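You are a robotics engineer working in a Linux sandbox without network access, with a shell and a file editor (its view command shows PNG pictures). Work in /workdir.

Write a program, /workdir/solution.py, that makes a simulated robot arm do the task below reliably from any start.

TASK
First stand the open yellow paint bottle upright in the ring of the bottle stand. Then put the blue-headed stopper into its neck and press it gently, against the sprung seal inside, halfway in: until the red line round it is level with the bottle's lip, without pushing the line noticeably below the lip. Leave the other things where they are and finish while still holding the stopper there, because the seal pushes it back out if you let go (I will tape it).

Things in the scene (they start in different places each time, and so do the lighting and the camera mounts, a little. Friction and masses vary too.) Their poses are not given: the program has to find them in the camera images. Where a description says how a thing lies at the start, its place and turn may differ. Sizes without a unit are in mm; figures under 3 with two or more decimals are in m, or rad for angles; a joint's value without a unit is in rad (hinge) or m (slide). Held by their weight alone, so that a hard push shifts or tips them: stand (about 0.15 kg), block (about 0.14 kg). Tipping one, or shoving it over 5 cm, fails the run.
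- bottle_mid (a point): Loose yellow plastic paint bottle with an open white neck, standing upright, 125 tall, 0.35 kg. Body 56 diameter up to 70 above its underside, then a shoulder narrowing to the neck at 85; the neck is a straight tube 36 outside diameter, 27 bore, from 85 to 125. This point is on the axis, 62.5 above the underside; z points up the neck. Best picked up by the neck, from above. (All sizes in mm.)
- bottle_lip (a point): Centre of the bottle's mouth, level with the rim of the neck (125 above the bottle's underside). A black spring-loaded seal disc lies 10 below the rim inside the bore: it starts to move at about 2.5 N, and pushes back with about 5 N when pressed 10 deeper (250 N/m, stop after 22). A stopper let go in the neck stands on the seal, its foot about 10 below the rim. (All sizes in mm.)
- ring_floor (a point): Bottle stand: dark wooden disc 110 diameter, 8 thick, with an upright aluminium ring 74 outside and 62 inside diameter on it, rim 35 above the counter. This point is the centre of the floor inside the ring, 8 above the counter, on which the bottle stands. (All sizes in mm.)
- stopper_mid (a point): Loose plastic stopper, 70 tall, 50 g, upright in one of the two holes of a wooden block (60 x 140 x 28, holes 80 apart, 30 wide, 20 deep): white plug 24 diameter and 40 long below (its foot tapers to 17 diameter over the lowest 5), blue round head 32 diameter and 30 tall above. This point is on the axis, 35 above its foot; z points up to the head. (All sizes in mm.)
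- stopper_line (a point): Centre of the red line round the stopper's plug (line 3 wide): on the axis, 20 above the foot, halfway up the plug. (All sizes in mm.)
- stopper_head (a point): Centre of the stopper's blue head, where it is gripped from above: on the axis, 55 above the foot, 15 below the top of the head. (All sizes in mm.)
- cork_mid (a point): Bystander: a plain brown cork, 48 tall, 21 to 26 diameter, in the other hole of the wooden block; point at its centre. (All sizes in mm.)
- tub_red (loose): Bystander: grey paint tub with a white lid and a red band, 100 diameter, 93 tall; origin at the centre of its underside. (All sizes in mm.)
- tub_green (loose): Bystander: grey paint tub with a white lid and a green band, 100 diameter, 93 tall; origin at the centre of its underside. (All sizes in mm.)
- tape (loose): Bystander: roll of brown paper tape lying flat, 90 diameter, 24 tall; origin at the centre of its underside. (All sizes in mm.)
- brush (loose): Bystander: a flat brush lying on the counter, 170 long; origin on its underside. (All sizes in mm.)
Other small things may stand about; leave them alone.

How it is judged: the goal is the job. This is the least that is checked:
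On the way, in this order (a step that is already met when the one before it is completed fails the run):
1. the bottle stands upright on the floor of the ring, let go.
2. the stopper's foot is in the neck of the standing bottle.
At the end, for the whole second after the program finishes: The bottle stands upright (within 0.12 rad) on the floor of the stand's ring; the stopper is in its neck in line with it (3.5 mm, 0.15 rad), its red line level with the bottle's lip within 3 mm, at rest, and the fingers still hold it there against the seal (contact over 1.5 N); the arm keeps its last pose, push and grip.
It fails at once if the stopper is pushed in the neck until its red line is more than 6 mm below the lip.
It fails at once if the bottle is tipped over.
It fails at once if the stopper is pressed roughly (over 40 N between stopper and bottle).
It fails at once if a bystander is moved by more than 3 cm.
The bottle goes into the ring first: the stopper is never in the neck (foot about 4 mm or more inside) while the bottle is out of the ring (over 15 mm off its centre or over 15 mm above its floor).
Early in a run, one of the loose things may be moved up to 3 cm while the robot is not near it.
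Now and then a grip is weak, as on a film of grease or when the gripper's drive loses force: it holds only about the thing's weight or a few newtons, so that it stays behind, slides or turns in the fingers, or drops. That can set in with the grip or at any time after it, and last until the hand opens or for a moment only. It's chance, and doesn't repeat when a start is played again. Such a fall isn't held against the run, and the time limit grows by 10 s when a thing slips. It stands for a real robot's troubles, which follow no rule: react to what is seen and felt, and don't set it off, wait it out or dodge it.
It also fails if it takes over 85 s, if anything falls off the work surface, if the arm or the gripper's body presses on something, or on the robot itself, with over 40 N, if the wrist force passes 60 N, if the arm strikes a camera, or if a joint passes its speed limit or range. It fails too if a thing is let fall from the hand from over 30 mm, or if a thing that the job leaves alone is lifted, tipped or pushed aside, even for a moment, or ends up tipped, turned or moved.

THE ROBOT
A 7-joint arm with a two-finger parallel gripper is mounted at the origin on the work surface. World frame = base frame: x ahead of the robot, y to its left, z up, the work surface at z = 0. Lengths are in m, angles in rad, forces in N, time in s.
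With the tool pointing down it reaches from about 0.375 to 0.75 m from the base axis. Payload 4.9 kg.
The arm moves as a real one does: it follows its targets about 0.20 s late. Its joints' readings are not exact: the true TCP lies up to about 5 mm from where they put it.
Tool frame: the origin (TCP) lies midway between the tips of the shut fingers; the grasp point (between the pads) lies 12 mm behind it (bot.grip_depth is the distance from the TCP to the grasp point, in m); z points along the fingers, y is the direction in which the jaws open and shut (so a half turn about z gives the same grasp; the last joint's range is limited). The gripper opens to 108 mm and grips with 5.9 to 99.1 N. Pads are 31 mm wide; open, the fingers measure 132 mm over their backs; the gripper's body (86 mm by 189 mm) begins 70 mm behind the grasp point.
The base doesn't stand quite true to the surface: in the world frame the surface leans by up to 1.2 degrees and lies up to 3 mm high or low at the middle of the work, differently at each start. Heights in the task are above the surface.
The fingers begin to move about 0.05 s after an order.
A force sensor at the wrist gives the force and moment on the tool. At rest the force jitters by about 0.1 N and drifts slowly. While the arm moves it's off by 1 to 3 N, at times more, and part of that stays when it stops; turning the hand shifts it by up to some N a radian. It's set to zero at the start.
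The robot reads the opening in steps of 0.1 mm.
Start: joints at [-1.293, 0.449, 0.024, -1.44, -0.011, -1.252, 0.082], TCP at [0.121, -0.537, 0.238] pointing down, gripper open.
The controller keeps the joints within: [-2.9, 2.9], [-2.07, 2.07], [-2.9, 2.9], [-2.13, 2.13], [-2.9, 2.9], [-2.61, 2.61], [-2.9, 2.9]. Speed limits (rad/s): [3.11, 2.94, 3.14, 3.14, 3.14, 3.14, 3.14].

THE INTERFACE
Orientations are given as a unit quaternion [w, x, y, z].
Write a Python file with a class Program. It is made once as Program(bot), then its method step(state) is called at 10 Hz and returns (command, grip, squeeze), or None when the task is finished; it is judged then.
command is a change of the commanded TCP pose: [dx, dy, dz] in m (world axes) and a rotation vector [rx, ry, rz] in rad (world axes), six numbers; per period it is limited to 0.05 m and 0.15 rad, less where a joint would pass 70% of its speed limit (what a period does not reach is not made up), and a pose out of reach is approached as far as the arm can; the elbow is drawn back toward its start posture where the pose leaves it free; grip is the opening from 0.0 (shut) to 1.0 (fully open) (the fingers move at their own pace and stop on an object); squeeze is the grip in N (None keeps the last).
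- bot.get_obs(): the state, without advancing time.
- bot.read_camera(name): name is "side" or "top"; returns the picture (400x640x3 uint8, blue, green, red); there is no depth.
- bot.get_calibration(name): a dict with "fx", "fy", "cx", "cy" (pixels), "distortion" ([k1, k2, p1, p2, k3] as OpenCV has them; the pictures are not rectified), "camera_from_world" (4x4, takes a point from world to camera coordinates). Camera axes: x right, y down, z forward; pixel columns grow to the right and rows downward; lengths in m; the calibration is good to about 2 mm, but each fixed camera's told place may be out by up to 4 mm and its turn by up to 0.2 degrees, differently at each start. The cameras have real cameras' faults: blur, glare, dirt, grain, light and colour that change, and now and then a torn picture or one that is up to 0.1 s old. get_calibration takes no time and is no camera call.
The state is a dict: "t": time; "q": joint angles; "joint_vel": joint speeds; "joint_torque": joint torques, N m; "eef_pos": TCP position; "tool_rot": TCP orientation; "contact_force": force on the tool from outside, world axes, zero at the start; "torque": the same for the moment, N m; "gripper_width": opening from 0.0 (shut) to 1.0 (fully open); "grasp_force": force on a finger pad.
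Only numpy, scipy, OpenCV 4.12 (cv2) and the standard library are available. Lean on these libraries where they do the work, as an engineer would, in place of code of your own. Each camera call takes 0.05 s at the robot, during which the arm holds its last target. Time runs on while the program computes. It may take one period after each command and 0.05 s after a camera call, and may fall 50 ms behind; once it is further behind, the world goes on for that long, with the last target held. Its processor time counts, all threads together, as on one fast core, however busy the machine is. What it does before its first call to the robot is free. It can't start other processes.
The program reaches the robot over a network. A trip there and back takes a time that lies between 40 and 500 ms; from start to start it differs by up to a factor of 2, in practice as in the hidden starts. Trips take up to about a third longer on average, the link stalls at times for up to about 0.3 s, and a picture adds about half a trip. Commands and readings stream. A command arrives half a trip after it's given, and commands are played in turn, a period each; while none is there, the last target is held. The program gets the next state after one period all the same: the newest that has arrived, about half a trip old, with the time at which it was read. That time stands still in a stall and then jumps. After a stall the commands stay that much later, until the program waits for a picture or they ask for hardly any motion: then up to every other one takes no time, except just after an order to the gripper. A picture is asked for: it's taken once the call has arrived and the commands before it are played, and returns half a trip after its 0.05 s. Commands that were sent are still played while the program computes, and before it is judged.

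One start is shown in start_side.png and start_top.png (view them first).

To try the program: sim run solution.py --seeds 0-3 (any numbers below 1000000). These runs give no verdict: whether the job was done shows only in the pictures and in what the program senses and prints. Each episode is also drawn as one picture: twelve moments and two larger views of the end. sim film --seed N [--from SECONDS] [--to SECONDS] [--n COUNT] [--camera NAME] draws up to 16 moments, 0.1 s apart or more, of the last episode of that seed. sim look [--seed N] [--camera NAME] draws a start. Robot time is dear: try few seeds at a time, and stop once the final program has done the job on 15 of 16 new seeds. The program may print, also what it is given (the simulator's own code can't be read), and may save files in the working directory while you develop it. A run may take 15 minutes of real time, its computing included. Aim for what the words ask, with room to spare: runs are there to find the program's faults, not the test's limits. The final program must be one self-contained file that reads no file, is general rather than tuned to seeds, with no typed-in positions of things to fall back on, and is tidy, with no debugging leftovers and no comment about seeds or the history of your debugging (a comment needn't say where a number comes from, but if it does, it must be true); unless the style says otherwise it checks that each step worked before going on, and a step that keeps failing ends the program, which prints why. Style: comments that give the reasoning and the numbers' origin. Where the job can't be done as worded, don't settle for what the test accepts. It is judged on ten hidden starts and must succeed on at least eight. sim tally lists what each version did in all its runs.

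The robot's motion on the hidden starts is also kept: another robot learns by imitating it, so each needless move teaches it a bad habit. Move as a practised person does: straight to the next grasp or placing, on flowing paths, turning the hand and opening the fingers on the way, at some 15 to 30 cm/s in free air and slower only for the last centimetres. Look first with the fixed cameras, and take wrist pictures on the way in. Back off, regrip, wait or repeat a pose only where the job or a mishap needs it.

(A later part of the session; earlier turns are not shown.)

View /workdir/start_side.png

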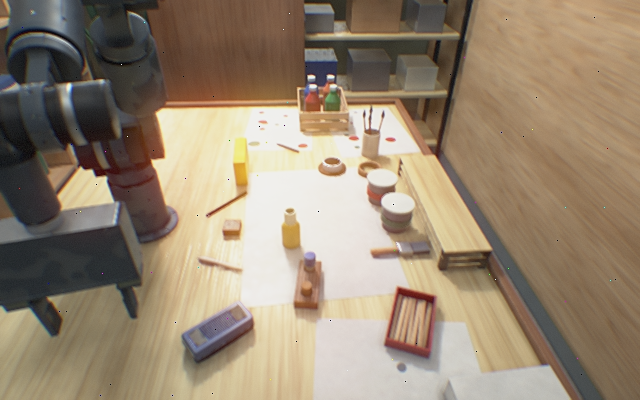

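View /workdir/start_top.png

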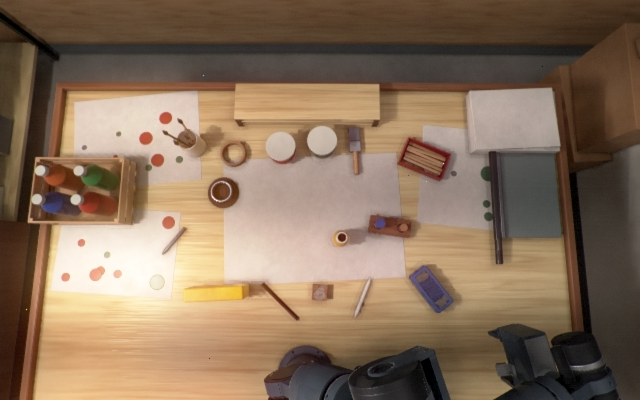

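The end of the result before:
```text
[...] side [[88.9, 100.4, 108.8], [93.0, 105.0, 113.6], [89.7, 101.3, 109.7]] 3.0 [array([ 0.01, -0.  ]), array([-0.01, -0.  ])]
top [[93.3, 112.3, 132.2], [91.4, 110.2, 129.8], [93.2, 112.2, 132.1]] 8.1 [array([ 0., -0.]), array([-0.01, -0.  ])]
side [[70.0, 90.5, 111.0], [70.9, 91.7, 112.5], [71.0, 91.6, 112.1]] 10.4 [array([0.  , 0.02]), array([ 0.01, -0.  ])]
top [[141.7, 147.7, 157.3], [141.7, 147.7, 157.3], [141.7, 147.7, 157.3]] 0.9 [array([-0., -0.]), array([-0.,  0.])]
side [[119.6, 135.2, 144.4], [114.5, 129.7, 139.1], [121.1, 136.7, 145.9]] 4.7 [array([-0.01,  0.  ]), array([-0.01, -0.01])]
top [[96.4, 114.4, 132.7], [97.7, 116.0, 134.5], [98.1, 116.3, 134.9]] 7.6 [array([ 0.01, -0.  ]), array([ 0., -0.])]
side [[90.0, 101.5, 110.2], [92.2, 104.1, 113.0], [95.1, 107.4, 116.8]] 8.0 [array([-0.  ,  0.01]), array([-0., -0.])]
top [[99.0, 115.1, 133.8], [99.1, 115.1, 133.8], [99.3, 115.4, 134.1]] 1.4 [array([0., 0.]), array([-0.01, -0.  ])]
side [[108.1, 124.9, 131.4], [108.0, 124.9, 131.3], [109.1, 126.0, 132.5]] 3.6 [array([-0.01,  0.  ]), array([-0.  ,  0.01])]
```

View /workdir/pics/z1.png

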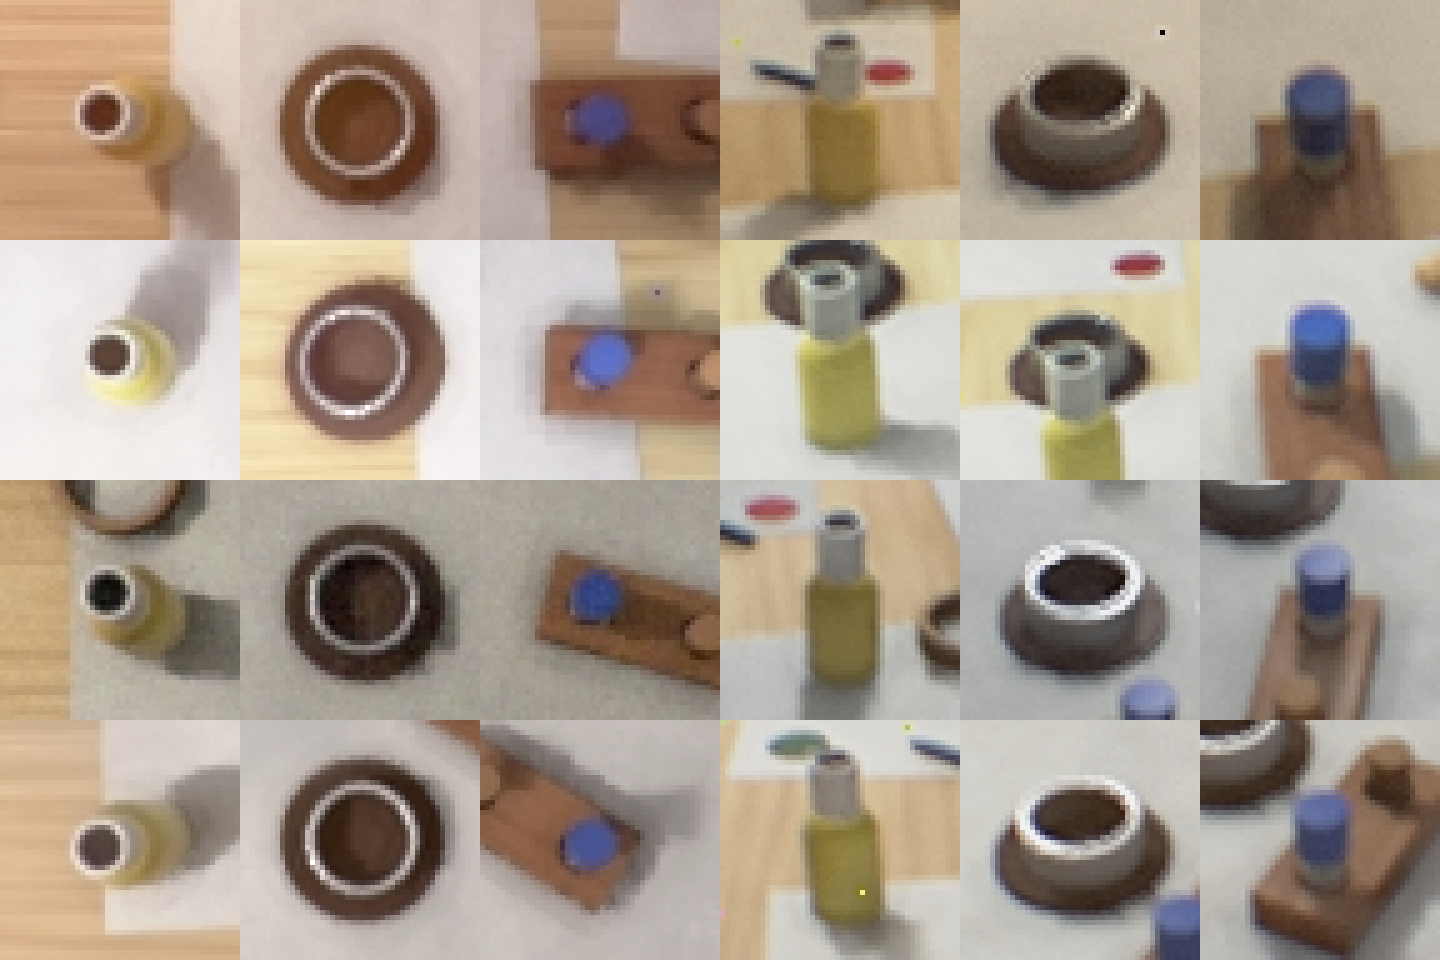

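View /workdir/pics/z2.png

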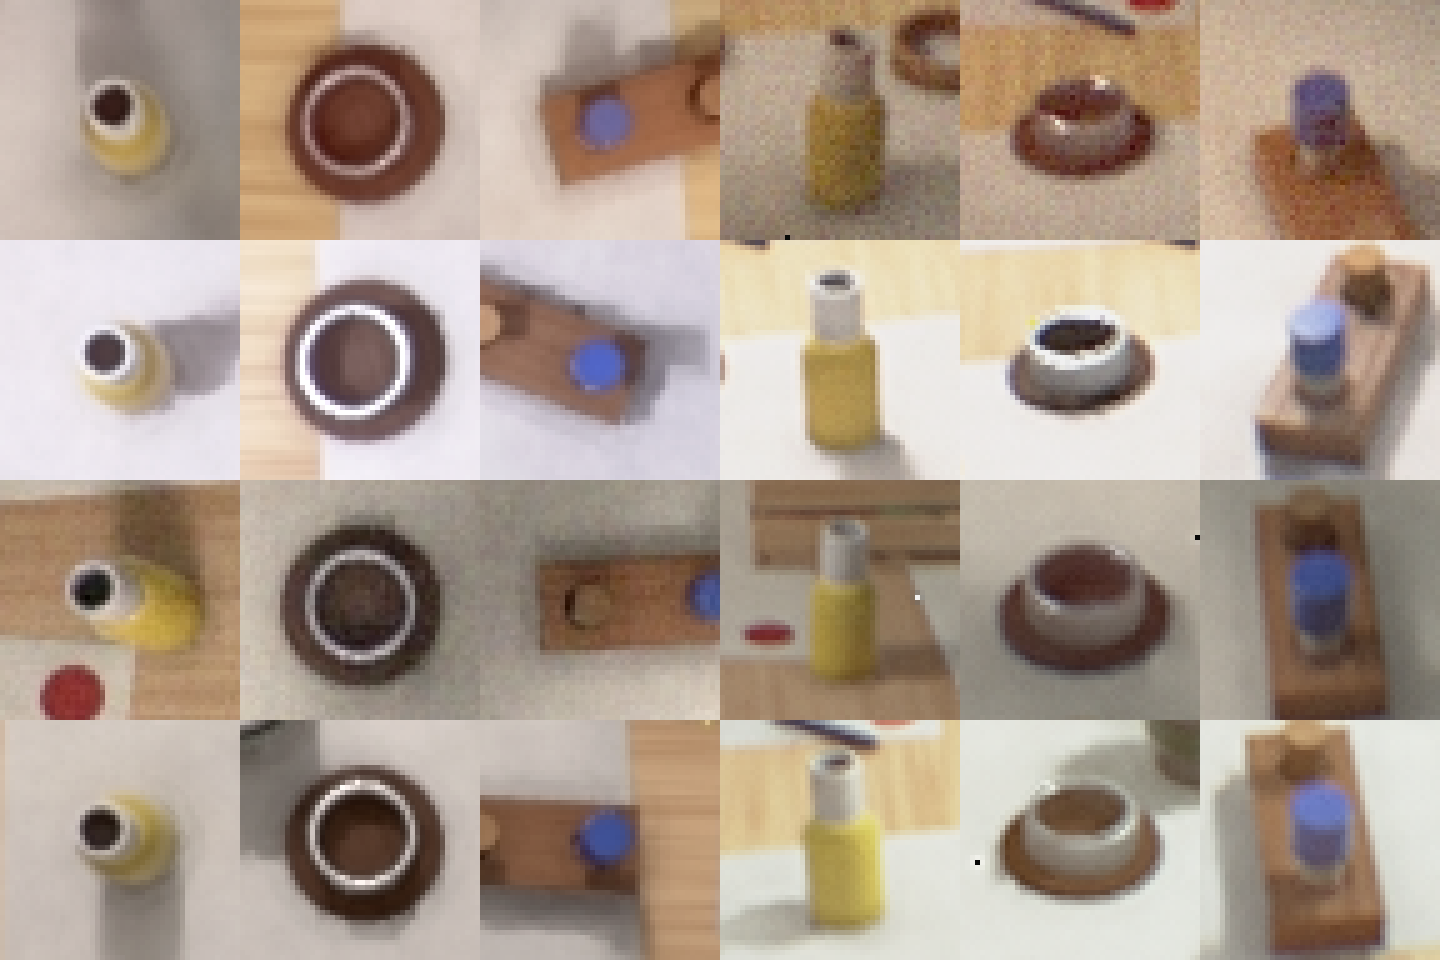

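```bash
cd /workdir; cat > vis.py <<'E'
import cv2
import numpy as np
from scipy.linalg import cho_factor, cho_solve
from scipy.spatial.transform import Rotation

cv2.setNumThreads(1)
UP = np.array([0.0, 0.0, 1.0])
MM = 1e-3


class Shape:
    """A round thing as the cameras see it from above.

    `parts` are painted in order.  Each is (radius, height, radius, height, shade,
    inside) in mm: the band between two circles about the axis.  `shade` is the
    part's rough value in the `feature` picture (the surroundings are 0), and a
    part that is `inside` shows only through the part before it.
    """

    def __init__(self, feature, mid, parts):
        self.feature, self.mid, self.parts = feature, mid * MM, parts


def yellowness(img):
    b, g, r = cv2.split(img)
    return (np.minimum(g, r) - b - 0.5 * np.abs(r - g)) / (b + g + r + 30)


def blueness(img):
    b, g, r = cv2.split(img)
    return (b - r) / (b + g + r + 30)


def darkness(img):
    return -np.log(img[..., 1] + 30)


BOTTLE = Shape(yellowness, 45, [
    (28, 0, 28, 70, 1, False),           # body
    (28, 70, 18, 85, 1, False),          # shoulder
    (18, 85, 18, 125, -0.2, False),      # neck
    (18, 125, 18, 125, -0.2, False),     # lip
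    (13.5, 125, 13.5, 125, -0.2, False),  # bore
    (13.5, 115, 13.5, 115, -0.2, True)])  # seal
STAND = Shape(darkness, 20, [
    (55, 0, 55, 8, 1, False),            # edge of the disc
    (55, 8, 55, 8, 1, False),            # top of the disc
    (37, 8, 37, 35, 0.4, False),         # ring
    (37, 35, 37, 35, 0, False),          # rim
    (31, 35, 31, 35, 1, False),          # inner wall
    (31, 8, 31, 8, 1, True)])            # floor
STOPPER = Shape(blueness, 55, [
    (12, 20, 12, 40, 0.1, False),        # the half of the plug that the block leaves bare
    (16, 40, 16, 70, 1, False),          # head
    (16, 70, 16, 70, 1, False)])         # top of the head


class Camera:
    def __init__(self, cal):
        self.K = np.array([[cal["fx"], 0, cal["cx"]], [0, cal["fy"], cal["cy"]], [0, 0, 1.0]])
        self.dist = np.asarray(cal["distortion"], float)
        pose = np.asarray(cal["camera_from_world"], float)
        self.R, self.t = pose[:3, :3], pose[:3, 3]
        self.place = -self.R.T @ self.t

    def project(self, points, error=np.zeros(6)):
        """Pixels of world points; `error` is the mount's shift and small turn."""
        p = np.reshape(points, (-1, 3)) @ self.R.T + self.t
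        return cv2.projectPoints(p, error[3:], error[:3], self.K, self.dist)[0][:, 0]

    def plan_view(self, img, height, corner, cell, size):
        """The picture redrawn on a level plane: columns along x, rows along y."""
        origin = self.R @ [corner[0], corner[1], height] + self.t
        to_camera = np.column_stack([self.R[:, 0] * cell, self.R[:, 1] * cell, origin])
        maps = cv2.initUndistortRectifyMap(self.K, self.dist, np.linalg.inv(to_camera),
                                           np.eye(3), size, cv2.CV_32FC1)
        return cv2.remap(img, *maps, cv2.INTER_LINEAR, borderMode=cv2.BORDER_REPLICATE)


CIRCLE = np.array([[np.cos(a), np.sin(a), 0] for a in np.arange(32) * np.pi / 16])


def outlines(project, shape, base, axis):
    """Pixel outline of each part of a shape that stands on `base`."""
    ring = CIRCLE - np.outer(CIRCLE @ axis, axis)
    points = [base + MM * (r * ring + h * axis)
              for part in shape.parts for r, h in (part[0:2], part[2:4])]
    return project(np.concatenate(points)).reshape(len(shape.parts), -1, 2)


def paint(polygons, inside, corner, size):
    """Share of each pixel that each convex part covers: (rows, columns, parts)."""
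    fine = 8
    labels = np.zeros((size[1] * fine, size[0] * fine), np.uint8)
    for k, (polygon, clipped) in enumerate(zip(polygons, inside), 1):
        hull = cv2.convexHull(np.round(((polygon - corner + 0.5) * fine - 0.5) * 16).astype(np.int32))
        if clipped:
            mask = cv2.fillConvexPoly(np.zeros_like(labels), hull, 1, shift=4)
            labels[(mask > 0) & (labels == k - 1)] = k
        else:
            cv2.fillConvexPoly(labels, hull, k, shift=4)
    cover = [cv2.resize(cv2.compare(labels, k + 1, cv2.CMP_EQ), size, interpolation=cv2.INTER_AREA)
             for k in range(len(polygons))]
    return np.dstack([cv2.GaussianBlur(c.astype(np.float32) / 255, (5, 5), 0.55) for c in cover])


def crop(img, corner, size):
    centre = corner + (np.array(size) - 1) / 2
    return cv2.getRectSubPix(img, size, tuple(map(float, centre))).astype(np.float32)


def window(polygons, margin):
    points = polygons.reshape(-1, 2)
    corner = np.floor(points.min(0) - margin)
    return corner, tuple(int(n) for n in np.ceil(points.max(0) + margin) - corner + 1)


def search(img, shape, polygons, reach, hiders=()):
    """Whole-pixel shift, within `reach`, at which the shape fits best, and its correlation."""
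    corner, size = window(polygons, 4)
    cover = paint(polygons, [p[5] for p in shape.parts], corner, size)
    template = cover @ np.float32([p[4] for p in shape.parts])
    mask = cv2.dilate((cover.sum(2) > 0.5).astype(np.uint8), np.ones((7, 7), np.uint8))
    if len(hiders):
        mask[paint(hiders, [False] * len(hiders), corner, size).sum(2) > 0.1] = 0
    if mask.sum() < 40:
        return np.zeros(2), 0.0
    area = shape.feature(crop(img, corner - reach, (size[0] + 2 * reach, size[1] + 2 * reach)))
    score = np.nan_to_num(cv2.matchTemplate(area, template, cv2.TM_CCOEFF_NORMED, mask=mask), posinf=0)
    _, best, _, where = cv2.minMaxLoc(score)
    return np.array(where, float) - reach, best


def refine(img, shape, polygons, behind=(), hiders=(), dbg=None):
    """Sub-pixel shift of the shape and its covariance.

    The picture is explained as the blurred parts, each with a colour of its own
    that may vary smoothly (shading, shadows), in front of a background that may
    too.  Colours and shift are found together by robust least squares, so nothing
    depends on the light.  `behind` are parts of known things in the background;
    pixels under `hiders` are left out.
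    """
    corner, size = window(polygons, 6)
    inside = [p[5] for p in shape.parts]
    cover = paint(polygons, inside, corner, size)
    use = cv2.dilate((cover.sum(2) > 0.5).astype(np.uint8), np.ones((7, 7), np.uint8)) > 0
    if len(hiders):
        use &= paint(hiders, [False] * len(hiders), corner, size).sum(2) < 0.03
    if use.sum() < 60:
        return np.zeros(2), np.eye(2) * 1e4
    back = np.ones((use.sum(), 1), np.float32)
    if len(behind):
        known = paint([b[0] for b in behind], [b[1] for b in behind], corner, size)[use]
        back = np.column_stack([1 - known.sum(1), known])
    seen = crop(img, corner, size)[use].astype(float)

    # Each layer's colour is a constant plus bumps 6 pixels apart.
    rows, cols = np.nonzero(use)
    grid = np.mgrid[0:size[1] + 3:6, 0:size[0] + 3:6].reshape(2, -1)
    bumps = np.exp(-((rows[:, None] - grid[0]) ** 2 + (cols[:, None] - grid[1]) ** 2) / (2 * 4.0 ** 2))
    bumps = np.column_stack([np.ones(len(rows)), bumps])

    def layers(shift):
        move = np.array([[1, 0, shift[0]], [0, 1, shift[1]]])
        front = np.dstack([cv2.warpAffine(c, move, size, flags=cv2.INTER_CUBIC) for c in cv2.split(cover)])[use]
        return np.column_stack([front, back * (1 - front.sum(1, keepdims=True))])

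    shift, weight = np.zeros(2), np.ones(len(seen))
    layer, bump = np.nonzero(np.maximum(layers(shift), 0).T @ bumps > 2.0)
    stiffness = np.diag(np.where(bump == 0, 1e-3, np.where(layer == len(polygons), 0.03, 0.3)))
    for _ in range(8):
        basis = layers(shift)[:, layer] * bumps[:, bump]
        weighted = basis * weight[:, None]
        normal = cho_factor(weighted.T @ basis + stiffness, check_finite=False)
        colours = cho_solve(normal, weighted.T @ seen)
        residual = seen - basis @ colours
        slopes = np.stack([((layers(shift + d) - layers(shift - d))[:, layer] * bumps[:, bump]) @ colours * 2
                           for d in np.eye(2) / 4])
        # Whatever a change of colours could also explain says nothing about the shift.
        own = np.stack([s - basis @ cho_solve(normal, weighted.T @ s) for s in slopes])
        information = np.einsum("ipc,p,jpc->ij", own, weight, slopes) + 1e-3 * np.eye(2)
        step = np.linalg.solve(information, np.einsum("ipc,p,pc->i", slopes, weight, residual))
        shift += np.clip(step, -0.8, 0.8)
        misfit = (residual ** 2).mean(1)
        scale = max(np.median(misfit), 4.0)
        weight = 1 / (1 + misfit / (6 * scale))
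        if np.abs(step).max() < 0.015 and _ > 1:
            break
    if dbg is not None:
        a = crop(img, corner, size); m = a * 0; m[use] = basis @ colours; r = a * 0; r[use] = 128 + 3 * residual
        dbg.append(np.clip(np.hstack([a, m, r]), 0, 255).astype(np.uint8))
    return shift, 10 * scale * np.linalg.inv(information)
E
cat >> vis.py <<'E'


def candidates(camera, img, name):
    """Likeliest places of a thing, from the pattern of its top in the top picture."""
    cell, corner, size = 0.002, np.array([0.20, -0.62]), (320, 620)
    height, feature, radii, shades = {
        "bottle": (0.125, darkness, (13, 18.5), (1, 0)),
        "stand": (0.030, darkness, (31, 37, 54, 64), (1, 0, 1, 0)),
        "stopper": (0.078, blueness, (16, 28), (1, 0))}[name]
    plan = feature(camera.plan_view(img, height, corner, cell, size).astype(np.float32))
    half = int(radii[-1] * MM / cell)
    radius = np.hypot(*np.mgrid[-half:half + 1, -half:half + 1]) * cell / MM
    template = cv2.GaussianBlur(np.float32(shades + (0,))[np.searchsorted(radii, radius)], (0, 0), 0.8)
    mask = (radius <= radii[-1]).astype(np.float32)
    template = (template - np.average(template, weights=mask)) * mask
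    template /= np.linalg.norm(template)
    mean = cv2.filter2D(plan, -1, mask / mask.sum())
    spread = cv2.filter2D(plan ** 2, -1, mask / mask.sum()) - mean ** 2
    floor = 0.03 if feature is blueness else 0.1
    score = cv2.filter2D(plan, -1, template) / np.sqrt(mask.sum() * (np.maximum(spread, 0) + floor ** 2))
    rows, cols = np.nonzero(score == cv2.dilate(score, np.ones((15, 15), np.uint8)))
    places = corner + cell * np.column_stack([cols, rows])
    score = score[rows, cols] * (np.abs(np.hypot(*places.T) - 0.56) < 0.22)
    return [(places[i], score[i]) if 0 else (places[i], score[i]) for i in np.argsort(-score)[:4]]
E
cat > t1.py <<'E'
import os
os.environ['OPENBLAS_NUM_THREADS']='1'
import pickle,time,glob
from vis import *
from scipy.optimize import least_squares
S={'bottle':BOTTLE,'stand':STAND,'stopper':STOPPER}
tiles=[]
for f in sorted(glob.glob('data/p*.pkl')):
    d=pickle.load(open(f,'rb'))
    C={c:Camera(d['cal'][c]) for c in d['cal']}
    print(f);dbg=[]
    for n,sh in S.items():
        t=time.time();cs=candidates(C['top'],d['im']['top'][0],n);t1=time.time()-t
        z=0.008 if n=='stopper' else 0
        out=[]
        for p,s in cs:
            b=np.r_[p,z]
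            out.append((s,search(d['im']['side'][0],sh,outlines(C['side'].project,sh,b,UP),6)[1]))
        b=np.r_[cs[int(np.argmax(np.sum(out,1)))][0],z]
        res=[]
        for k in range(3):
            px={}
            for c in C:
                pol=outlines(C[c].project,sh,b,UP);im=d['im'][c][k]
                s0=search(im,sh,pol,6)[0] if c=='side' else np.zeros(2)
                t=time.time();s1,cov=refine(im,sh,pol+s0,dbg=dbg if k==0 else None);t2=time.time()-t
                px[c]=C[c].project(b+sh.mid*UP)[0]+s0+s1
            r=least_squares(lambda p:np.concatenate([C[c].project(p+sh.mid*UP)[0]-px[c] for c in C]),b)
            res.append(np.r_[r.x*1000,r.fun])
        print(' ',n,np.round(out,2).tolist(),np.round(np.mean(res,0),1),np.round(np.std(res,0)[:3],2),np.sqrt(np.diag(cov)).round(2),round(t1,3),round(t2,3))
    row=np.zeros((66,0,3),np.uint8)
    for g in dbg: row=np.hstack([row,np.pad(g,((0,66-g.shape[0]),(0,0),(0,0)))])
    tiles.append(row)
w=max(t.shape[1] for t in tiles)
cv2.imwrite('pics/fit.png',cv2.resize(np.vstack([np.pad(t,((0,0),(0,w-t.shape[1]),(0,0))) for t in tiles[:6]]),None,fx=3,fy=3,interpolation=cv2.INTER_NEAREST))
E
python3 t1.py
```

View /workdir/pics/fit.png

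```text
data/p0.pkl
  bottle [[0.91, 0.14], [0.9, 0.85], [0.8, 0.0], [0.68, 0.54]] [ 4.581e+02  2.989e+02 -7.800e+00 -1.000e-01  0.000e+00  0.000e+00
 -1.000e-01] [0.02 0.05 0.14] [0.03 0.02] 0.035 0.013
  stand [[0.86, 0.88], [0.41, 0.35], [0.4, 0.31], [0.4, 0.07]] [ 4.851e+02 -5.550e+01 -6.200e+00 -1.000e-01  0.000e+00  0.000e+00
 -2.000e-01] [0.04 0.01 0.11] [0.01 0.02] 0.036 0.034
  stopper [[0.92, 0.83], [0.51, 0.42], [0.51, 0.15], [0.5, 0.48]] [ 4.559e+02 -3.556e+02 -1.500e+00 -1.000e-01  0.000e+00 -0.000e+00
 -1.000e-01] [0.05 0.07 0.05] [0.11 0.09] 0.028 0.004
data/p1.pkl
  bottle [[0.9, 0.92], [0.9, 0.19], [0.69, 0.03], [0.62, 0.77]] [ 4.425e+02  1.446e+02 -4.300e+00 -5.000e-01  1.000e-01 -0.000e+00
 -5.000e-01] [0.03 0.03 0.09] [0.03 0.03] 0.031 0.015
  stand [[0.72, 0.81], [0.41, 0.37], [0.41, 0.49], [0.4, 0.35]] [ 4.432e+02  3.292e+02 -9.900e+00 -5.000e-01  1.000e-01 -0.000e+00
 -4.000e-01] [0.02 0.05 0.1 ] [0.01 0.01] 0.036 0.065
  stopper [[0.88, 0.85], [0.53, 0.2], [0.48, 0.41], [0.48, -0.04]] [ 6.055e+02 -2.877e+02 -5.300e+00 -7.000e-01  2.000e-01 -0.000e+00
 -9.000e-01] [0.01 0.01 0.1 ] [0.09 0.09] 0.027 0.006
data/p2.pkl
  bottle [[0.9, 0.2], [0.89, 0.88], [0.66, 0.02], [0.59, 0.1]] [ 5.428e+02  2.378e+02  6.900e+00  5.000e-01 -1.000e-01 -0.000e+00
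  4.000e-01] [0.03 0.04 0.08] [0.03 0.02] 0.026 0.008
  stand [[0.86, 0.81], [0.42, 0.13], [0.41, 0.49], [0.4, 0.53]] [ 4.904e+02  8.200e+00 -5.000e-01  2.000e-01 -0.000e+00  0.000e+00
  2.000e-01] [0.01 0.05 0.01] [0.02 0.02] 0.036 0.053
  stopper [[0.93, 0.84], [0.56, 0.19], [0.53, 0.38], [0.51, 0.44]] [ 5.166e+02 -1.539e+02  6.800e+00  2.000e-01 -0.000e+00  0.000e+00
  2.000e-01] [0.08 0.21 0.28] [0.14 0.15] 0.026 0.004
data/p3.pkl
  bottle [[0.92, 0.91], [0.89, 0.2], [0.64, 0.43], [0.62, 0.12]] [ 3.477e+02  2.509e+02  6.400e+00  8.000e-01 -1.000e-01  1.000e-01
  7.000e-01] [0.   0.07 0.18] [0.03 0.02] 0.024 0.017
  stand [[0.91, 0.87], [0.42, 0.39], [0.37, 0.37], [0.37, 0.52]] [ 4.238e+02 -4.640e+01  2.000e-01  6.000e-01 -1.000e-01  0.000e+00
  7.000e-01] [0.03 0.03 0.2 ] [0.01 0.01] 0.036 0.04
  stopper [[0.92, 0.9], [0.59, 0.17], [0.56, 0.21], [0.55, 0.12]] [ 4.777e+02 -1.889e+02  5.600e+00  4.000e-01 -1.000e-01  0.000e+00
  5.000e-01] [0.02 0.14 0.16] [0.09 0.08] 0.026 0.005
data/p4.pkl
  bottle [[0.93, 0.18], [0.9, 0.81], [0.71, 0.06], [0.66, 0.15]] [ 5.706e+02  8.210e+01  4.300e+00  2.000e-01 -0.000e+00  0.000e+00
  2.000e-01] [0.43 0.15 1.04] [0.03 0.03] 0.024 0.013
  stand [[0.83, 0.87], [0.42, 0.45], [0.38, 0.37], [0.37, 0.37]] [ 4.389e+02  2.648e+02  2.600e+00  3.000e-01 -0.000e+00  0.000e+00
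  2.000e-01] [0.06 0.1  0.42] [0.02 0.01] 0.035 0.053
  stopper [[0.93, 0.66], [0.59, -0.06], [0.58, 0.4], [0.5, 0.18]] [ 5.035e+02 -2.670e+02  9.700e+00 -3.000e-01  1.000e-01 -0.000e+00
 -4.000e-01] [0.02 0.05 0.35] [0.09 0.07] 0.026 0.004
data/p5.pkl
  bottle [[0.91, 0.87], [0.71, 0.64], [0.64, 0.18], [0.62, 0.48]] [ 5.160e+02  1.513e+02  7.200e+00  1.000e-01 -0.000e+00  0.000e+00
  1.000e-01] [0.02 0.04 0.06] [0.03 0.03] 0.025 0.013
  stand [[0.75, 0.84], [0.42, 0.33], [0.4, 0.31], [0.35, 0.44]] [ 3.837e+02  2.516e+02  6.300e+00  1.000e-01 -0.000e+00  0.000e+00
  1.000e-01] [0.04 0.01 0.04] [0.01 0.01] 0.036 0.059
  stopper [[0.94, 0.87], [0.56, 0.21], [0.54, 0.05], [0.53, 0.23]] [ 4.103e+02 -1.838e+02  4.200e+00 -2.000e-01  0.000e+00 -0.000e+00
 -2.000e-01] [0.03 0.06 0.12] [0.08 0.07] 0.026 0.004
data/p6.pkl
  bottle [[0.92, 0.2], [0.88, 0.95], [0.72, 0.1], [0.59, 0.11]] [ 5.596e+02  4.198e+02  6.500e+00 -8.000e-01  1.000e-01  0.000e+00
 -6.000e-01] [0.04 0.05 0.11] [0.03 0.03] 0.024 0.011
  stand [[0.89, 0.93], [0.42, 0.34], [0.39, 0.43], [0.38, 0.49]] [ 4.654e+02 -2.900e+01  5.400e+00 -6.000e-01  1.000e-01 -0.000e+00
 -6.000e-01] [0.04 0.03 0.14] [0.02 0.02] 0.036 0.034
  stopper [[0.92, 0.93], [0.57, 0.48], [0.53, 0.5], [0.52, 0.17]] [ 4.681e+02 -2.746e+02  1.470e+01 -2.000e-01  0.000e+00 -0.000e+00
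 -3.000e-01] [0.1  0.11 0.05] [0.11 0.11] 0.026 0.005
data/p7.pkl
  bottle [[0.93, 0.17], [0.91, 0.9], [0.67, 0.12], [0.66, -0.03]] [ 4.421e+02  1.864e+02  8.000e+00  1.000e-01 -0.000e+00  0.000e+00
  1.000e-01] [0.03 0.04 0.08] [0.03 0.02] 0.024 0.014
  stand [[0.76, 0.88], [0.38, 0.36], [0.38, 0.36], [0.37, 0.25]] [ 6.02e+02  2.58e+01  3.10e+00  2.00e-01 -1.00e-01 -0.00e+00  3.00e-01] [0.05 0.02 0.1 ] [0.01 0.01] 0.035 0.051
  stopper [[0.92, 0.92], [0.55, 0.39], [0.55, 0.23], [0.51, 0.48]] [ 5.555e+02 -2.941e+02  8.000e+00  1.000e-01 -0.000e+00 -0.000e+00
  2.000e-01] [0.01 0.   0.08] [0.1  0.11] 0.028 0.004
```

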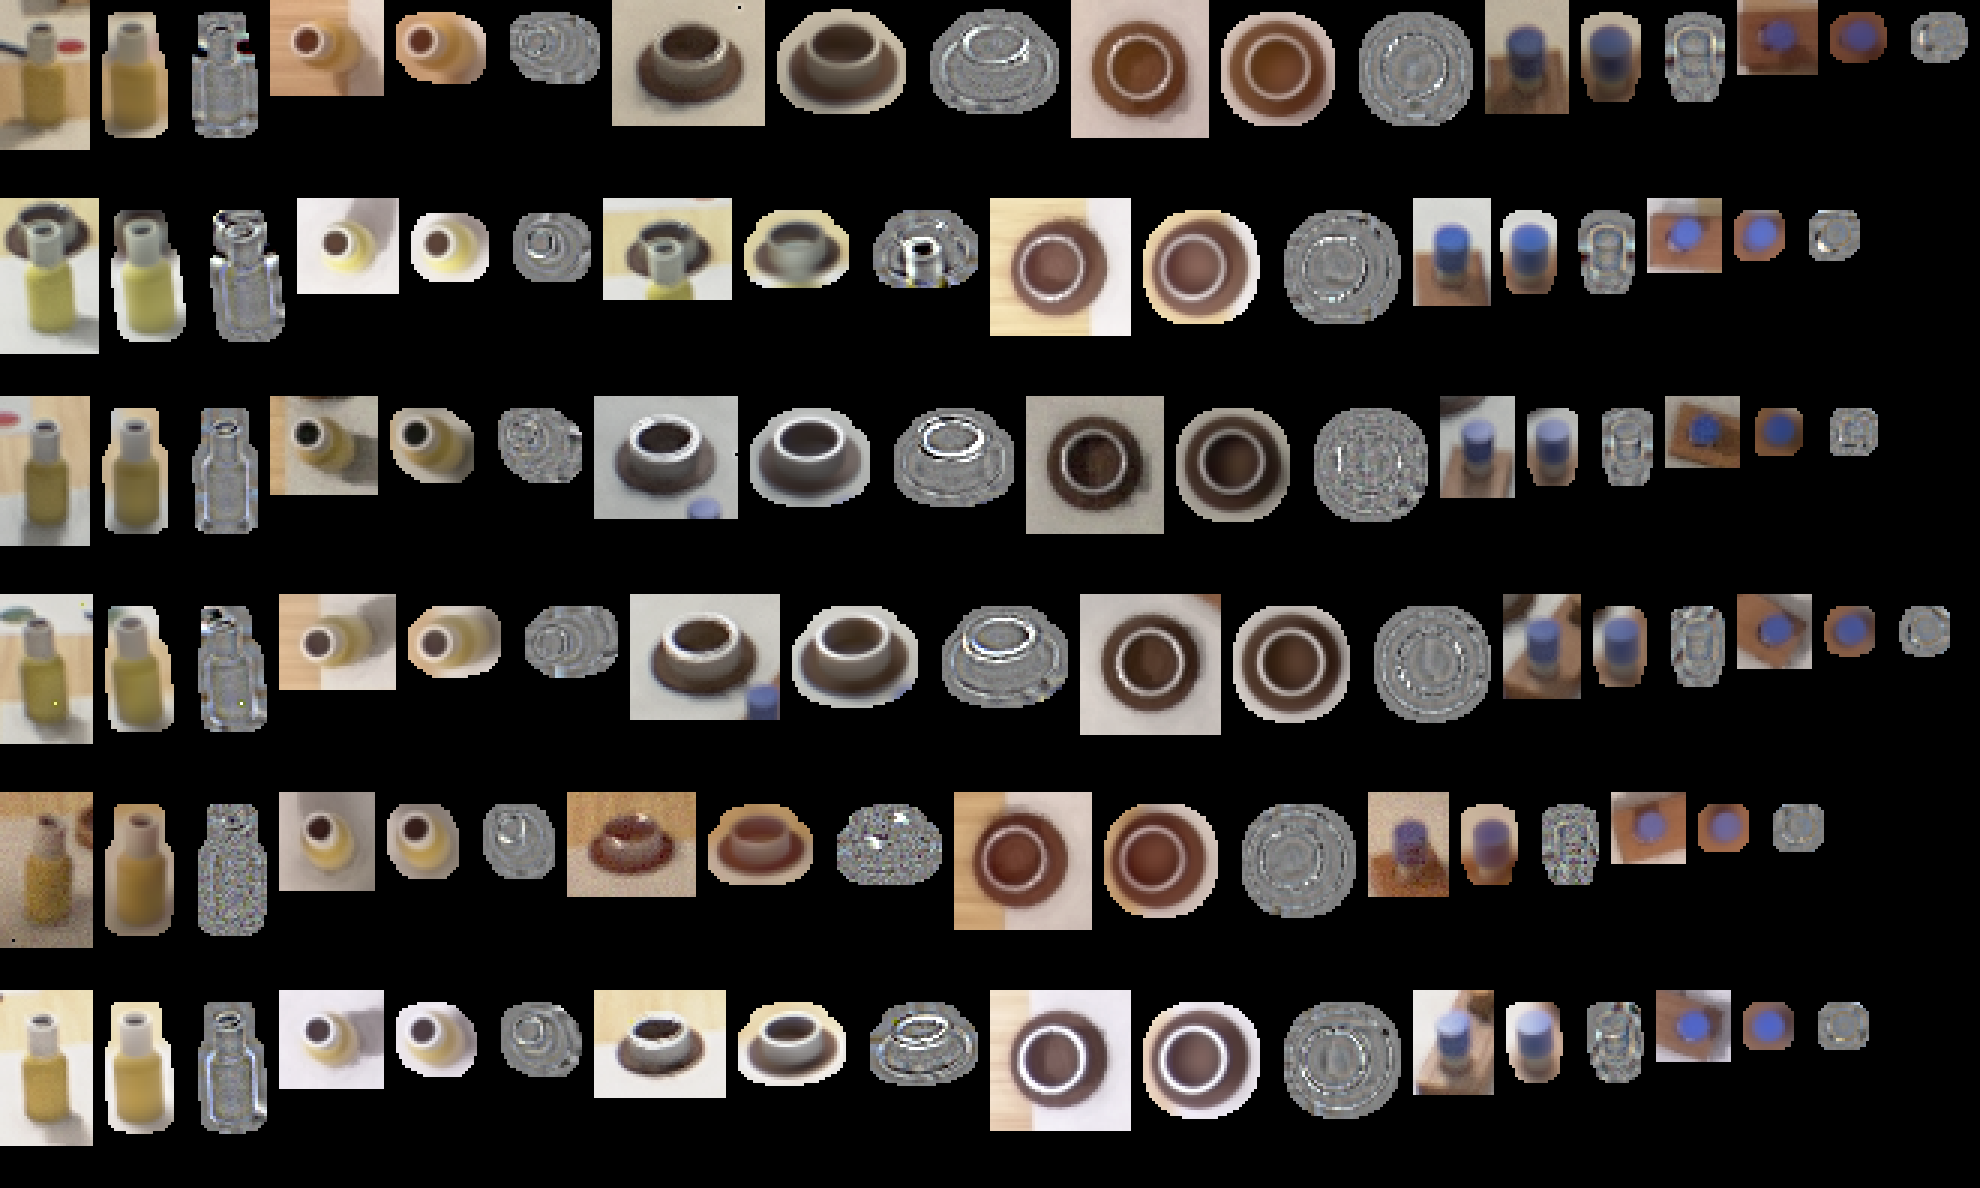

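```bash
cd /workdir; python3 - <<'E'
s=open('vis.py').read()
s=s.replace("(5, 5), 0.55)","(5, 5), P['blur'])").replace("MM = 1e-3","MM = 1e-3\nP={'blur':0.55,'gamma':1.0}")
s=s.replace("    seen = crop(img, corner, size)[use].astype(float)\n","    raw = crop(img, corner, size)[use].astype(float)\n    G=P['gamma'];ref=raw.mean();seen=ref/G*(raw/ref)**G\n    gain=1/np.maximum(raw.mean(1)/ref,0.4)**(2*(G-1))\n")
s=s.replace("weight = np.zeros(2), np.ones(len(seen))","weight = np.zeros(2), gain")
s=s.replace("misfit = (residual ** 2).mean(1)","misfit = (residual ** 2).mean(1)*gain").replace("weight = 1 / (1 + misfit","weight = gain / (1 + misfit")
s=s.replace("    if dbg is not None:","    mod=ref*(np.maximum(basis@colours,0)*G/ref)**(1/G);residual=raw-mod;P['res']=np.log(10+(residual**2).mean(1)).mean()\n    if dbg is not None:").replace("m[use] = basis @ colours","m[use] = mod")
open('vis.py','w').write(s)
E
cat > t2.py <<'E'
import os
os.environ['OPENBLAS_NUM_THREADS']='1'
import pickle,time,glob
from vis import *
from scipy.optimize import least_squares
S={'bottle':BOTTLE,'stand':STAND,'stopper':STOPPER}
cases=[]
for f in sorted(glob.glob('data/p*.pkl')):
    d=pickle.load(open(f,'rb'))
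    C={c:Camera(d['cal'][c]) for c in d['cal']}
    for n,sh in S.items():
        cs=candidates(C['top'],d['im']['top'][0],n);z=0.008 if n=='stopper' else 0
        out=[s+search(d['im']['side'][0],sh,outlines(C['side'].project,sh,np.r_[p,z],UP),6)[1] for p,s in cs]
        cases.append((d,C,n,np.r_[cs[int(np.argmax(out))][0],z]))
def ev(names=S,show=True):
    R={};Z={}
    for d,C,n,b in cases:
        if n not in names: continue
        sh=S[n];px={}
        for c in C:
            pol=outlines(C[c].project,sh,b,UP);im=np.mean(d['im'][c],0).astype(np.float32)
            s0=search(im,sh,pol,6)[0] if c=='side' else np.zeros(2)
            s1,cov=refine(im,sh,pol+s0);s0=s0+s1;s1,cov=refine(im,sh,pol+s0)
            R.setdefault((n,c),[]).append(P['res'])
            px[c]=C[c].project(b+sh.mid*UP)[0]+s0+s1
        r=least_squares(lambda p:np.concatenate([C[c].project(p+sh.mid*UP)[0]-px[c] for c in C]),b)
        Z.setdefault(n,[]).append((r.x-b*UP)[2]*1000)
    print({k[0]+k[1]:float(np.mean(v).round(3)) for k,v in R.items()},{k:float(np.mean(v).round(1)) for k,v in Z.items()})
    return Z
if __name__=='__main__':
  for g in(1,1.6,2.2):
    for bl in(.35,.5,.65):
        P.update(gamma=g,blur=bl);print(g,bl,end=' ');ev()
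E
python3 t2.py
```

```text
1 0.35 {'bottleside': 3.524, 'bottletop': 3.247, 'standside': 3.59, 'standtop': 3.314, 'stopperside': 3.457, 'stoppertop': 3.153} {'bottle': 2.3, 'stand': -1.2, 'stopper': -3.3}
1 0.5 {'bottleside': 3.455, 'bottletop': 3.169, 'standside': 3.516, 'standtop': 3.174, 'stopperside': 3.378, 'stoppertop': 3.106} {'bottle': 2.3, 'stand': -0.7, 'stopper': -3.1}
1 0.65 {'bottleside': 3.359, 'bottletop': 3.181, 'standside': 3.455, 'standtop': 3.231, 'stopperside': 3.307, 'stoppertop': 3.067} {'bottle': 2.2, 'stand': -0.1, 'stopper': -2.9}
1.6 0.35 {'bottleside': 3.51, 'bottletop': 3.215, 'standside': 3.572, 'standtop': 3.278, 'stopperside': 3.453, 'stoppertop': 3.166} {'bottle': 2.7, 'stand': -0.5, 'stopper': -3.6}
1.6 0.5 {'bottleside': 3.429, 'bottletop': 3.143, 'standside': 3.469, 'standtop': 3.164, 'stopperside': 3.376, 'stoppertop': 3.113} {'bottle': 2.3, 'stand': -0.1, 'stopper': -3.4}
1.6 0.65 {'bottleside': 3.314, 'bottletop': 3.184, 'standside': 3.392, 'standtop': 3.316, 'stopperside': 3.295, 'stoppertop': 3.072} {'bottle': 2.3, 'stand': 0.4, 'stopper': -3.0}
2.2 0.35 {'bottleside': 3.51, 'bottletop': 3.211, 'standside': 3.55, 'standtop': 3.268, 'stopperside': 3.465, 'stoppertop': 3.193} {'bottle': 2.7, 'stand': 0.1, 'stopper': -3.6}
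2.2 0.5 {'bottleside': 3.415, 'bottletop': 3.15, 'standside': 3.437, 'standtop': 3.221, 'stopperside': 3.382, 'stoppertop': 3.144} {'bottle': 2.4, 'stand': 0.3, 'stopper': -3.4}
2.2 0.65 {'bottleside': 3.297, 'bottletop': 3.223, 'standside': 3.349, 'standtop': 3.434, 'stopperside': 3.285, 'stoppertop': 3.103} {'bottle': 2.4, 'stand': 0.6, 'stopper': -3.1}
```

```bash
cd /workdir; sed -i "s/(5, 5), P/(7, 7), P/" vis.py; cat > t3.py <<'E'
from t2 import *
for g in(1.6,2.2):
    for bl in(.8,.95):
        P.update(gamma=g,blur=bl);print(g,bl,end=' ');ev()
P.update(gamma=2,blur=.75)
b0=list(BOTTLE.parts)
for r in (27,28):
  for h,r2,h2,z0 in((70,18,85,0),(74,18,85,0),(70,22,85,0),(70,18,80,0),(66,18,85,0),(70,18,85,3),(70,18,85,-3)):
    BOTTLE.parts=[(r,z0,r,h,1,False),(r,h,r2,h2,1,False),(18,h2,18,125,-.2,False)]+b0[3:]
    print(r,h,r2,h2,z0,end=' ');ev(['bottle'])
for r,a,b in((16,40,70),(15.5,40,70),(16,42,70),(16,38,70)):
    STOPPER.parts=[(12,20,12,a,.1,False),(r,a,r,b,1,False),(r,b,r,b,1,False)]
    print(r,a,b,end=' ');ev(['stopper'])
E
python3 t3.py
```

```text
1.6 0.8 {'bottleside': 3.253, 'bottletop': 3.27, 'standside': 3.369, 'standtop': 3.513, 'stopperside': 3.241, 'stoppertop': 3.047} {'bottle': 2.3, 'stand': 0.8, 'stopper': -2.7}
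1.6 0.95 {'bottleside': 3.226, 'bottletop': 3.354, 'standside': 3.418, 'standtop': 3.68, 'stopperside': 3.216, 'stoppertop': 3.03} {'bottle': 2.0, 'stand': 1.1, 'stopper': -2.5}
2.2 0.8 {'bottleside': 3.226, 'bottletop': 3.316, 'standside': 3.349, 'standtop': 3.615, 'stopperside': 3.223, 'stoppertop': 3.079} {'bottle': 2.3, 'stand': 0.9, 'stopper': -2.8}
2.2 0.95 {'bottleside': 3.224, 'bottletop': 3.405, 'standside': 3.429, 'standtop': 3.76, 'stopperside': 3.199, 'stoppertop': 3.071} {'bottle': 2.2, 'stand': 1.1, 'stopper': -2.6}
27 70 18 85 0 {'bottleside': 3.197, 'bottletop': 3.242} {'bottle': 2.2}
27 74 18 85 0 {'bottleside': 3.217, 'bottletop': 3.24} {'bottle': 2.0}
27 70 22 85 0 {'bottleside': 3.236, 'bottletop': 3.242} {'bottle': 2.1}
27 70 18 80 0 {'bottleside': 3.216, 'bottletop': 3.24} {'bottle': 2.8}
27 66 18 85 0 {'bottleside': 3.199, 'bottletop': 3.245} {'bottle': 2.6}
27 70 18 85 3 {'bottleside': 3.19, 'bottletop': 3.238} {'bottle': 1.7}
27 70 18 85 -3 {'bottleside': 3.239, 'bottletop': 3.246} {'bottle': 3.4}
28 70 18 85 0 {'bottleside': 3.243, 'bottletop': 3.264} {'bottle': 2.3}
28 74 18 85 0 {'bottleside': 3.273, 'bottletop': 3.26} {'bottle': 2.1}
28 70 22 85 0 {'bottleside': 3.282, 'bottletop': 3.264} {'bottle': 2.0}
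28 70 18 80 0 {'bottleside': 3.276, 'bottletop': 3.26} {'bottle': 2.9}
28 66 18 85 0 {'bottleside': 3.248, 'bottletop': 3.267} {'bottle': 2.7}
28 70 18 85 3 {'bottleside': 3.243, 'bottletop': 3.258} {'bottle': 1.5}
28 70 18 85 -3 {'bottleside': 3.283, 'bottletop': 3.268} {'bottle': 3.3}
16 40 70 {'stopperside': 3.247, 'stoppertop': 3.072} {'stopper': -2.9}
15.5 40 70 {'stopperside': 3.191, 'stoppertop': 3.06} {'stopper': -2.7}
16 42 70 {'stopperside': 3.225, 'stoppertop': 3.073} {'stopper': -3.1}
16 38 70 {'stopperside': 3.269, 'stoppertop': 3.066} {'stopper': -2.9}
```

```bash
cd /workdir; python3 - <<'E'
s=open('vis.py').read()
open('vis_dev.py','w').write(s)
E
cat > explore.py <<'E'
import sys,pickle,os,time
exec(open('/workdir/vis.py').read())
from scipy.optimize import least_squares
P.update(gamma=2,blur=.7)
def hand(yaw): return Rotation.from_euler('z',yaw)*Rotation.from_euler('y',np.pi)
class Program:
    def __init__(s,bot):
        s.bot=bot;s.g=s.run();s.log=[];s.pics=[];s.grip=1.;s.tag=''
    def step(s,st):
        s.st=st
        c=next(s.g,None)
        if c is None:
            pickle.dump(dict(log=s.log,pics=s.pics,cal=s.cal,pos=s.pos),open(f'data/e{int(time.time()*1000)%10**7}.pkl','wb'));return None
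        s.log.append((st,s.p.copy(),s.grip,s.tag))
        return c,s.grip,30.
    def pic(s,tag,cams=('side','top')):
        for c in cams:
            im=s.bot.read_camera(c);s.pics.append((tag,c,im,s.bot.get_obs()))
        return im
    def go(s,p,yaw=0,T=None,polar=False):
        p=np.array(p,float);p0=s.p.copy();R0=s.R;dr=(hand(yaw)*R0.inv()).as_rotvec()
        T=T or max(0.6,np.linalg.norm(p-p0)/0.18);n=int(T*10)
        cy=lambda p:np.array([np.hypot(p[0],p[1]),np.arctan2(p[1],p[0]),p[2]])
        for i in range(1,n+1):
            u=i/n;u=u*u*(3-2*u);q=p0+(p-p0)*u
            if polar: a=cy(p0)+(cy(p)-cy(p0))*u;q=np.array([a[0]*np.cos(a[1]),a[0]*np.sin(a[1]),a[2]])
            R=Rotation.from_rotvec(dr*u)*R0
            c=np.r_[q-s.p,(R*s.R.inv()).as_rotvec()];s.p=q;s.R=R
            yield c
    def wait(s,T):
        for i in range(int(T*10)): yield np.zeros(6)
    def down(s,v,dist,F):
        f0=s.st['contact_force'][2]
        for i in range(int(dist/v*10)):
            if s.st['contact_force'][2]-f0>F: break
            s.p=s.p-UP*v/10;yield np.array([0,0,-v/10,0,0,0])
    def run(s):
        s.cal={c:s.bot.get_calibration(c) for c in('top','side')};C={c:Camera(s.cal[c]) for c in s.cal}
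        s.p=s.st['eef_pos'].copy();s.R=Rotation.from_quat(s.st['tool_rot'],scalar_first=True)
        I={c:s.pic('start',[c]) for c in C};pos=s.pos={}
        for n,sh in {'bottle':BOTTLE,'stand':STAND,'stopper':STOPPER}.items():
            cs=candidates(C['top'],I['top'],n);z=0.008 if n=='stopper' else 0
            out=[k+search(I['side'],sh,outlines(C['side'].project,sh,np.r_[p,z],UP),6)[1] for p,k in cs]
            b=np.r_[cs[int(np.argmax(out))][0],z];px={}
            for c in C:
                pol=outlines(C[c].project,sh,b,UP)
                s0=search(I[c],sh,pol,6)[0] if c=='side' else np.zeros(2)
                px[c]=C[c].project(b+sh.mid*UP)[0]+s0+refine(I[c],sh,pol+s0)[0]
            pos[n]=least_squares(lambda p:np.concatenate([C[c].project(p+sh.mid*UP)[0]-px[c] for c in C]),b).x
        print(pos)
        B,S,T=pos['bottle'],pos['stand'],pos['stopper']
        s.grip=.7
        yield from s.go(B+UP*.16,polar=True);s.pic('hoverB')
        yield from s.go(B+UP*.097);yield from s.wait(.3);s.grip=0;s.tag='close';yield from s.wait(.8);s.pic('gripB')
        s.tag='lift';yield from s.go(B+UP*.15);yield from s.go(S+UP*.145);yield from s.wait(.6);s.pic('hoverS')
        s.tag='down';yield from s.down(.012,.05,4);yield from s.wait(.8);s.pic('touch')
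        if s.p[2]-S[2]>.118:
            print('on rim');yield from s.go(S+UP*.15);yield from s.go(B+UP*.15);yield from s.go(B+UP*.104);yield from s.down(.012,.05,4);yield from s.wait(.8)
        N=s.p.copy()
        s.tag='open';s.grip=.6;yield from s.wait(.6);yield from s.go(N+UP*.07);s.pic('placed')
        yield from s.go(T+UP*.17);yield from s.go(T+UP*.09);s.pic('hoverT');yield from s.go(T+UP*.048);yield from s.wait(.3)
        s.grip=0;s.tag='close2';yield from s.wait(.8);s.pic('gripT');s.tag='lift2'
        yield from s.go(T+UP*.2);yield from s.go(N+UP*.095);yield from s.wait(.6);s.pic('hoverN')
        yield from s.go(N+UP*.095,.7,1);yield from s.wait(.5);s.pic('hoverN40',['side']);yield from s.go(N+UP*.095,0,1);yield from s.wait(.5)
        s.tag='press';yield from s.down(.01,.05,4.2);yield from s.wait(1);s.pic('end')
E
sim run explore.py --seeds 0-2; ls data pics
```

```text
seed 0: ran (38.01 s, 0.29 s of it while the program computed)
  peaks (forces smoothed over 0.04 s; joint_speed as a share of its limit): {'wrist_N': 46.29, 'joint_speed': 0.58}
  printed:
    {'bottle': array([0.34758995, 0.25023428, 0.00607826]), 'stand': array([ 0.42331236, -0.0463881 ,  0.00073847]), 'stopper': array([ 0.47768974, -0.18878779,  0.00569223])}
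    on rim
seed 1: stopped at 5.84 s: the force at the wrist passed 60 N (5.84 s, 0.28 s of it while the program computed)
  peaks (forces smoothed over 0.04 s; joint_speed as a share of its limit): {'wrist_N': 64.73, 'joint_speed': 0.46}
  printed:
    {'bottle': array([ 0.44245028,  0.14299185, -0.00454554]), 'stand': array([ 0.44317367,  0.32913385, -0.0089531 ]), 'stopper': array([ 0.60554756, -0.28736646, -0.00504142])}
seed 2: ran (38.07 s, 0.27 s of it while the program computed)
  peaks (forces smoothed over 0.04 s; joint_speed as a share of its limit): {'wrist_N': 43.0, 'joint_speed': 0.52}
  printed:
    {'bottle': array([0.54280396, 0.23771253, 0.00459119]), 'stand': array([4.90016981e-01, 8.17727248e-03, 4.42803669e-04]), 'stopper': array([ 0.51668788, -0.15351742,  0.00654756])}
    on rim
seed 0 drawn, picture: /workdir/pics/film_11_0.png
seed 1 drawn, picture: /workdir/pics/film_11_1.png
seed 2 drawn, picture: /workdir/pics/film_11_2.png
3 run
data:
e4822728.pkl
e4829120.pkl
p0.pkl
p1.pkl
p2.pkl
p3.pkl
p4.pkl
p5.pkl
p6.pkl
p7.pkl

pics:
all_side.png
all_top.png
film_11_0.png
film_11_1.png
film_11_2.png
fit.png
look_1.png
look_2.png
look_3.png
look_4.png
z1.png
z2.png
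```

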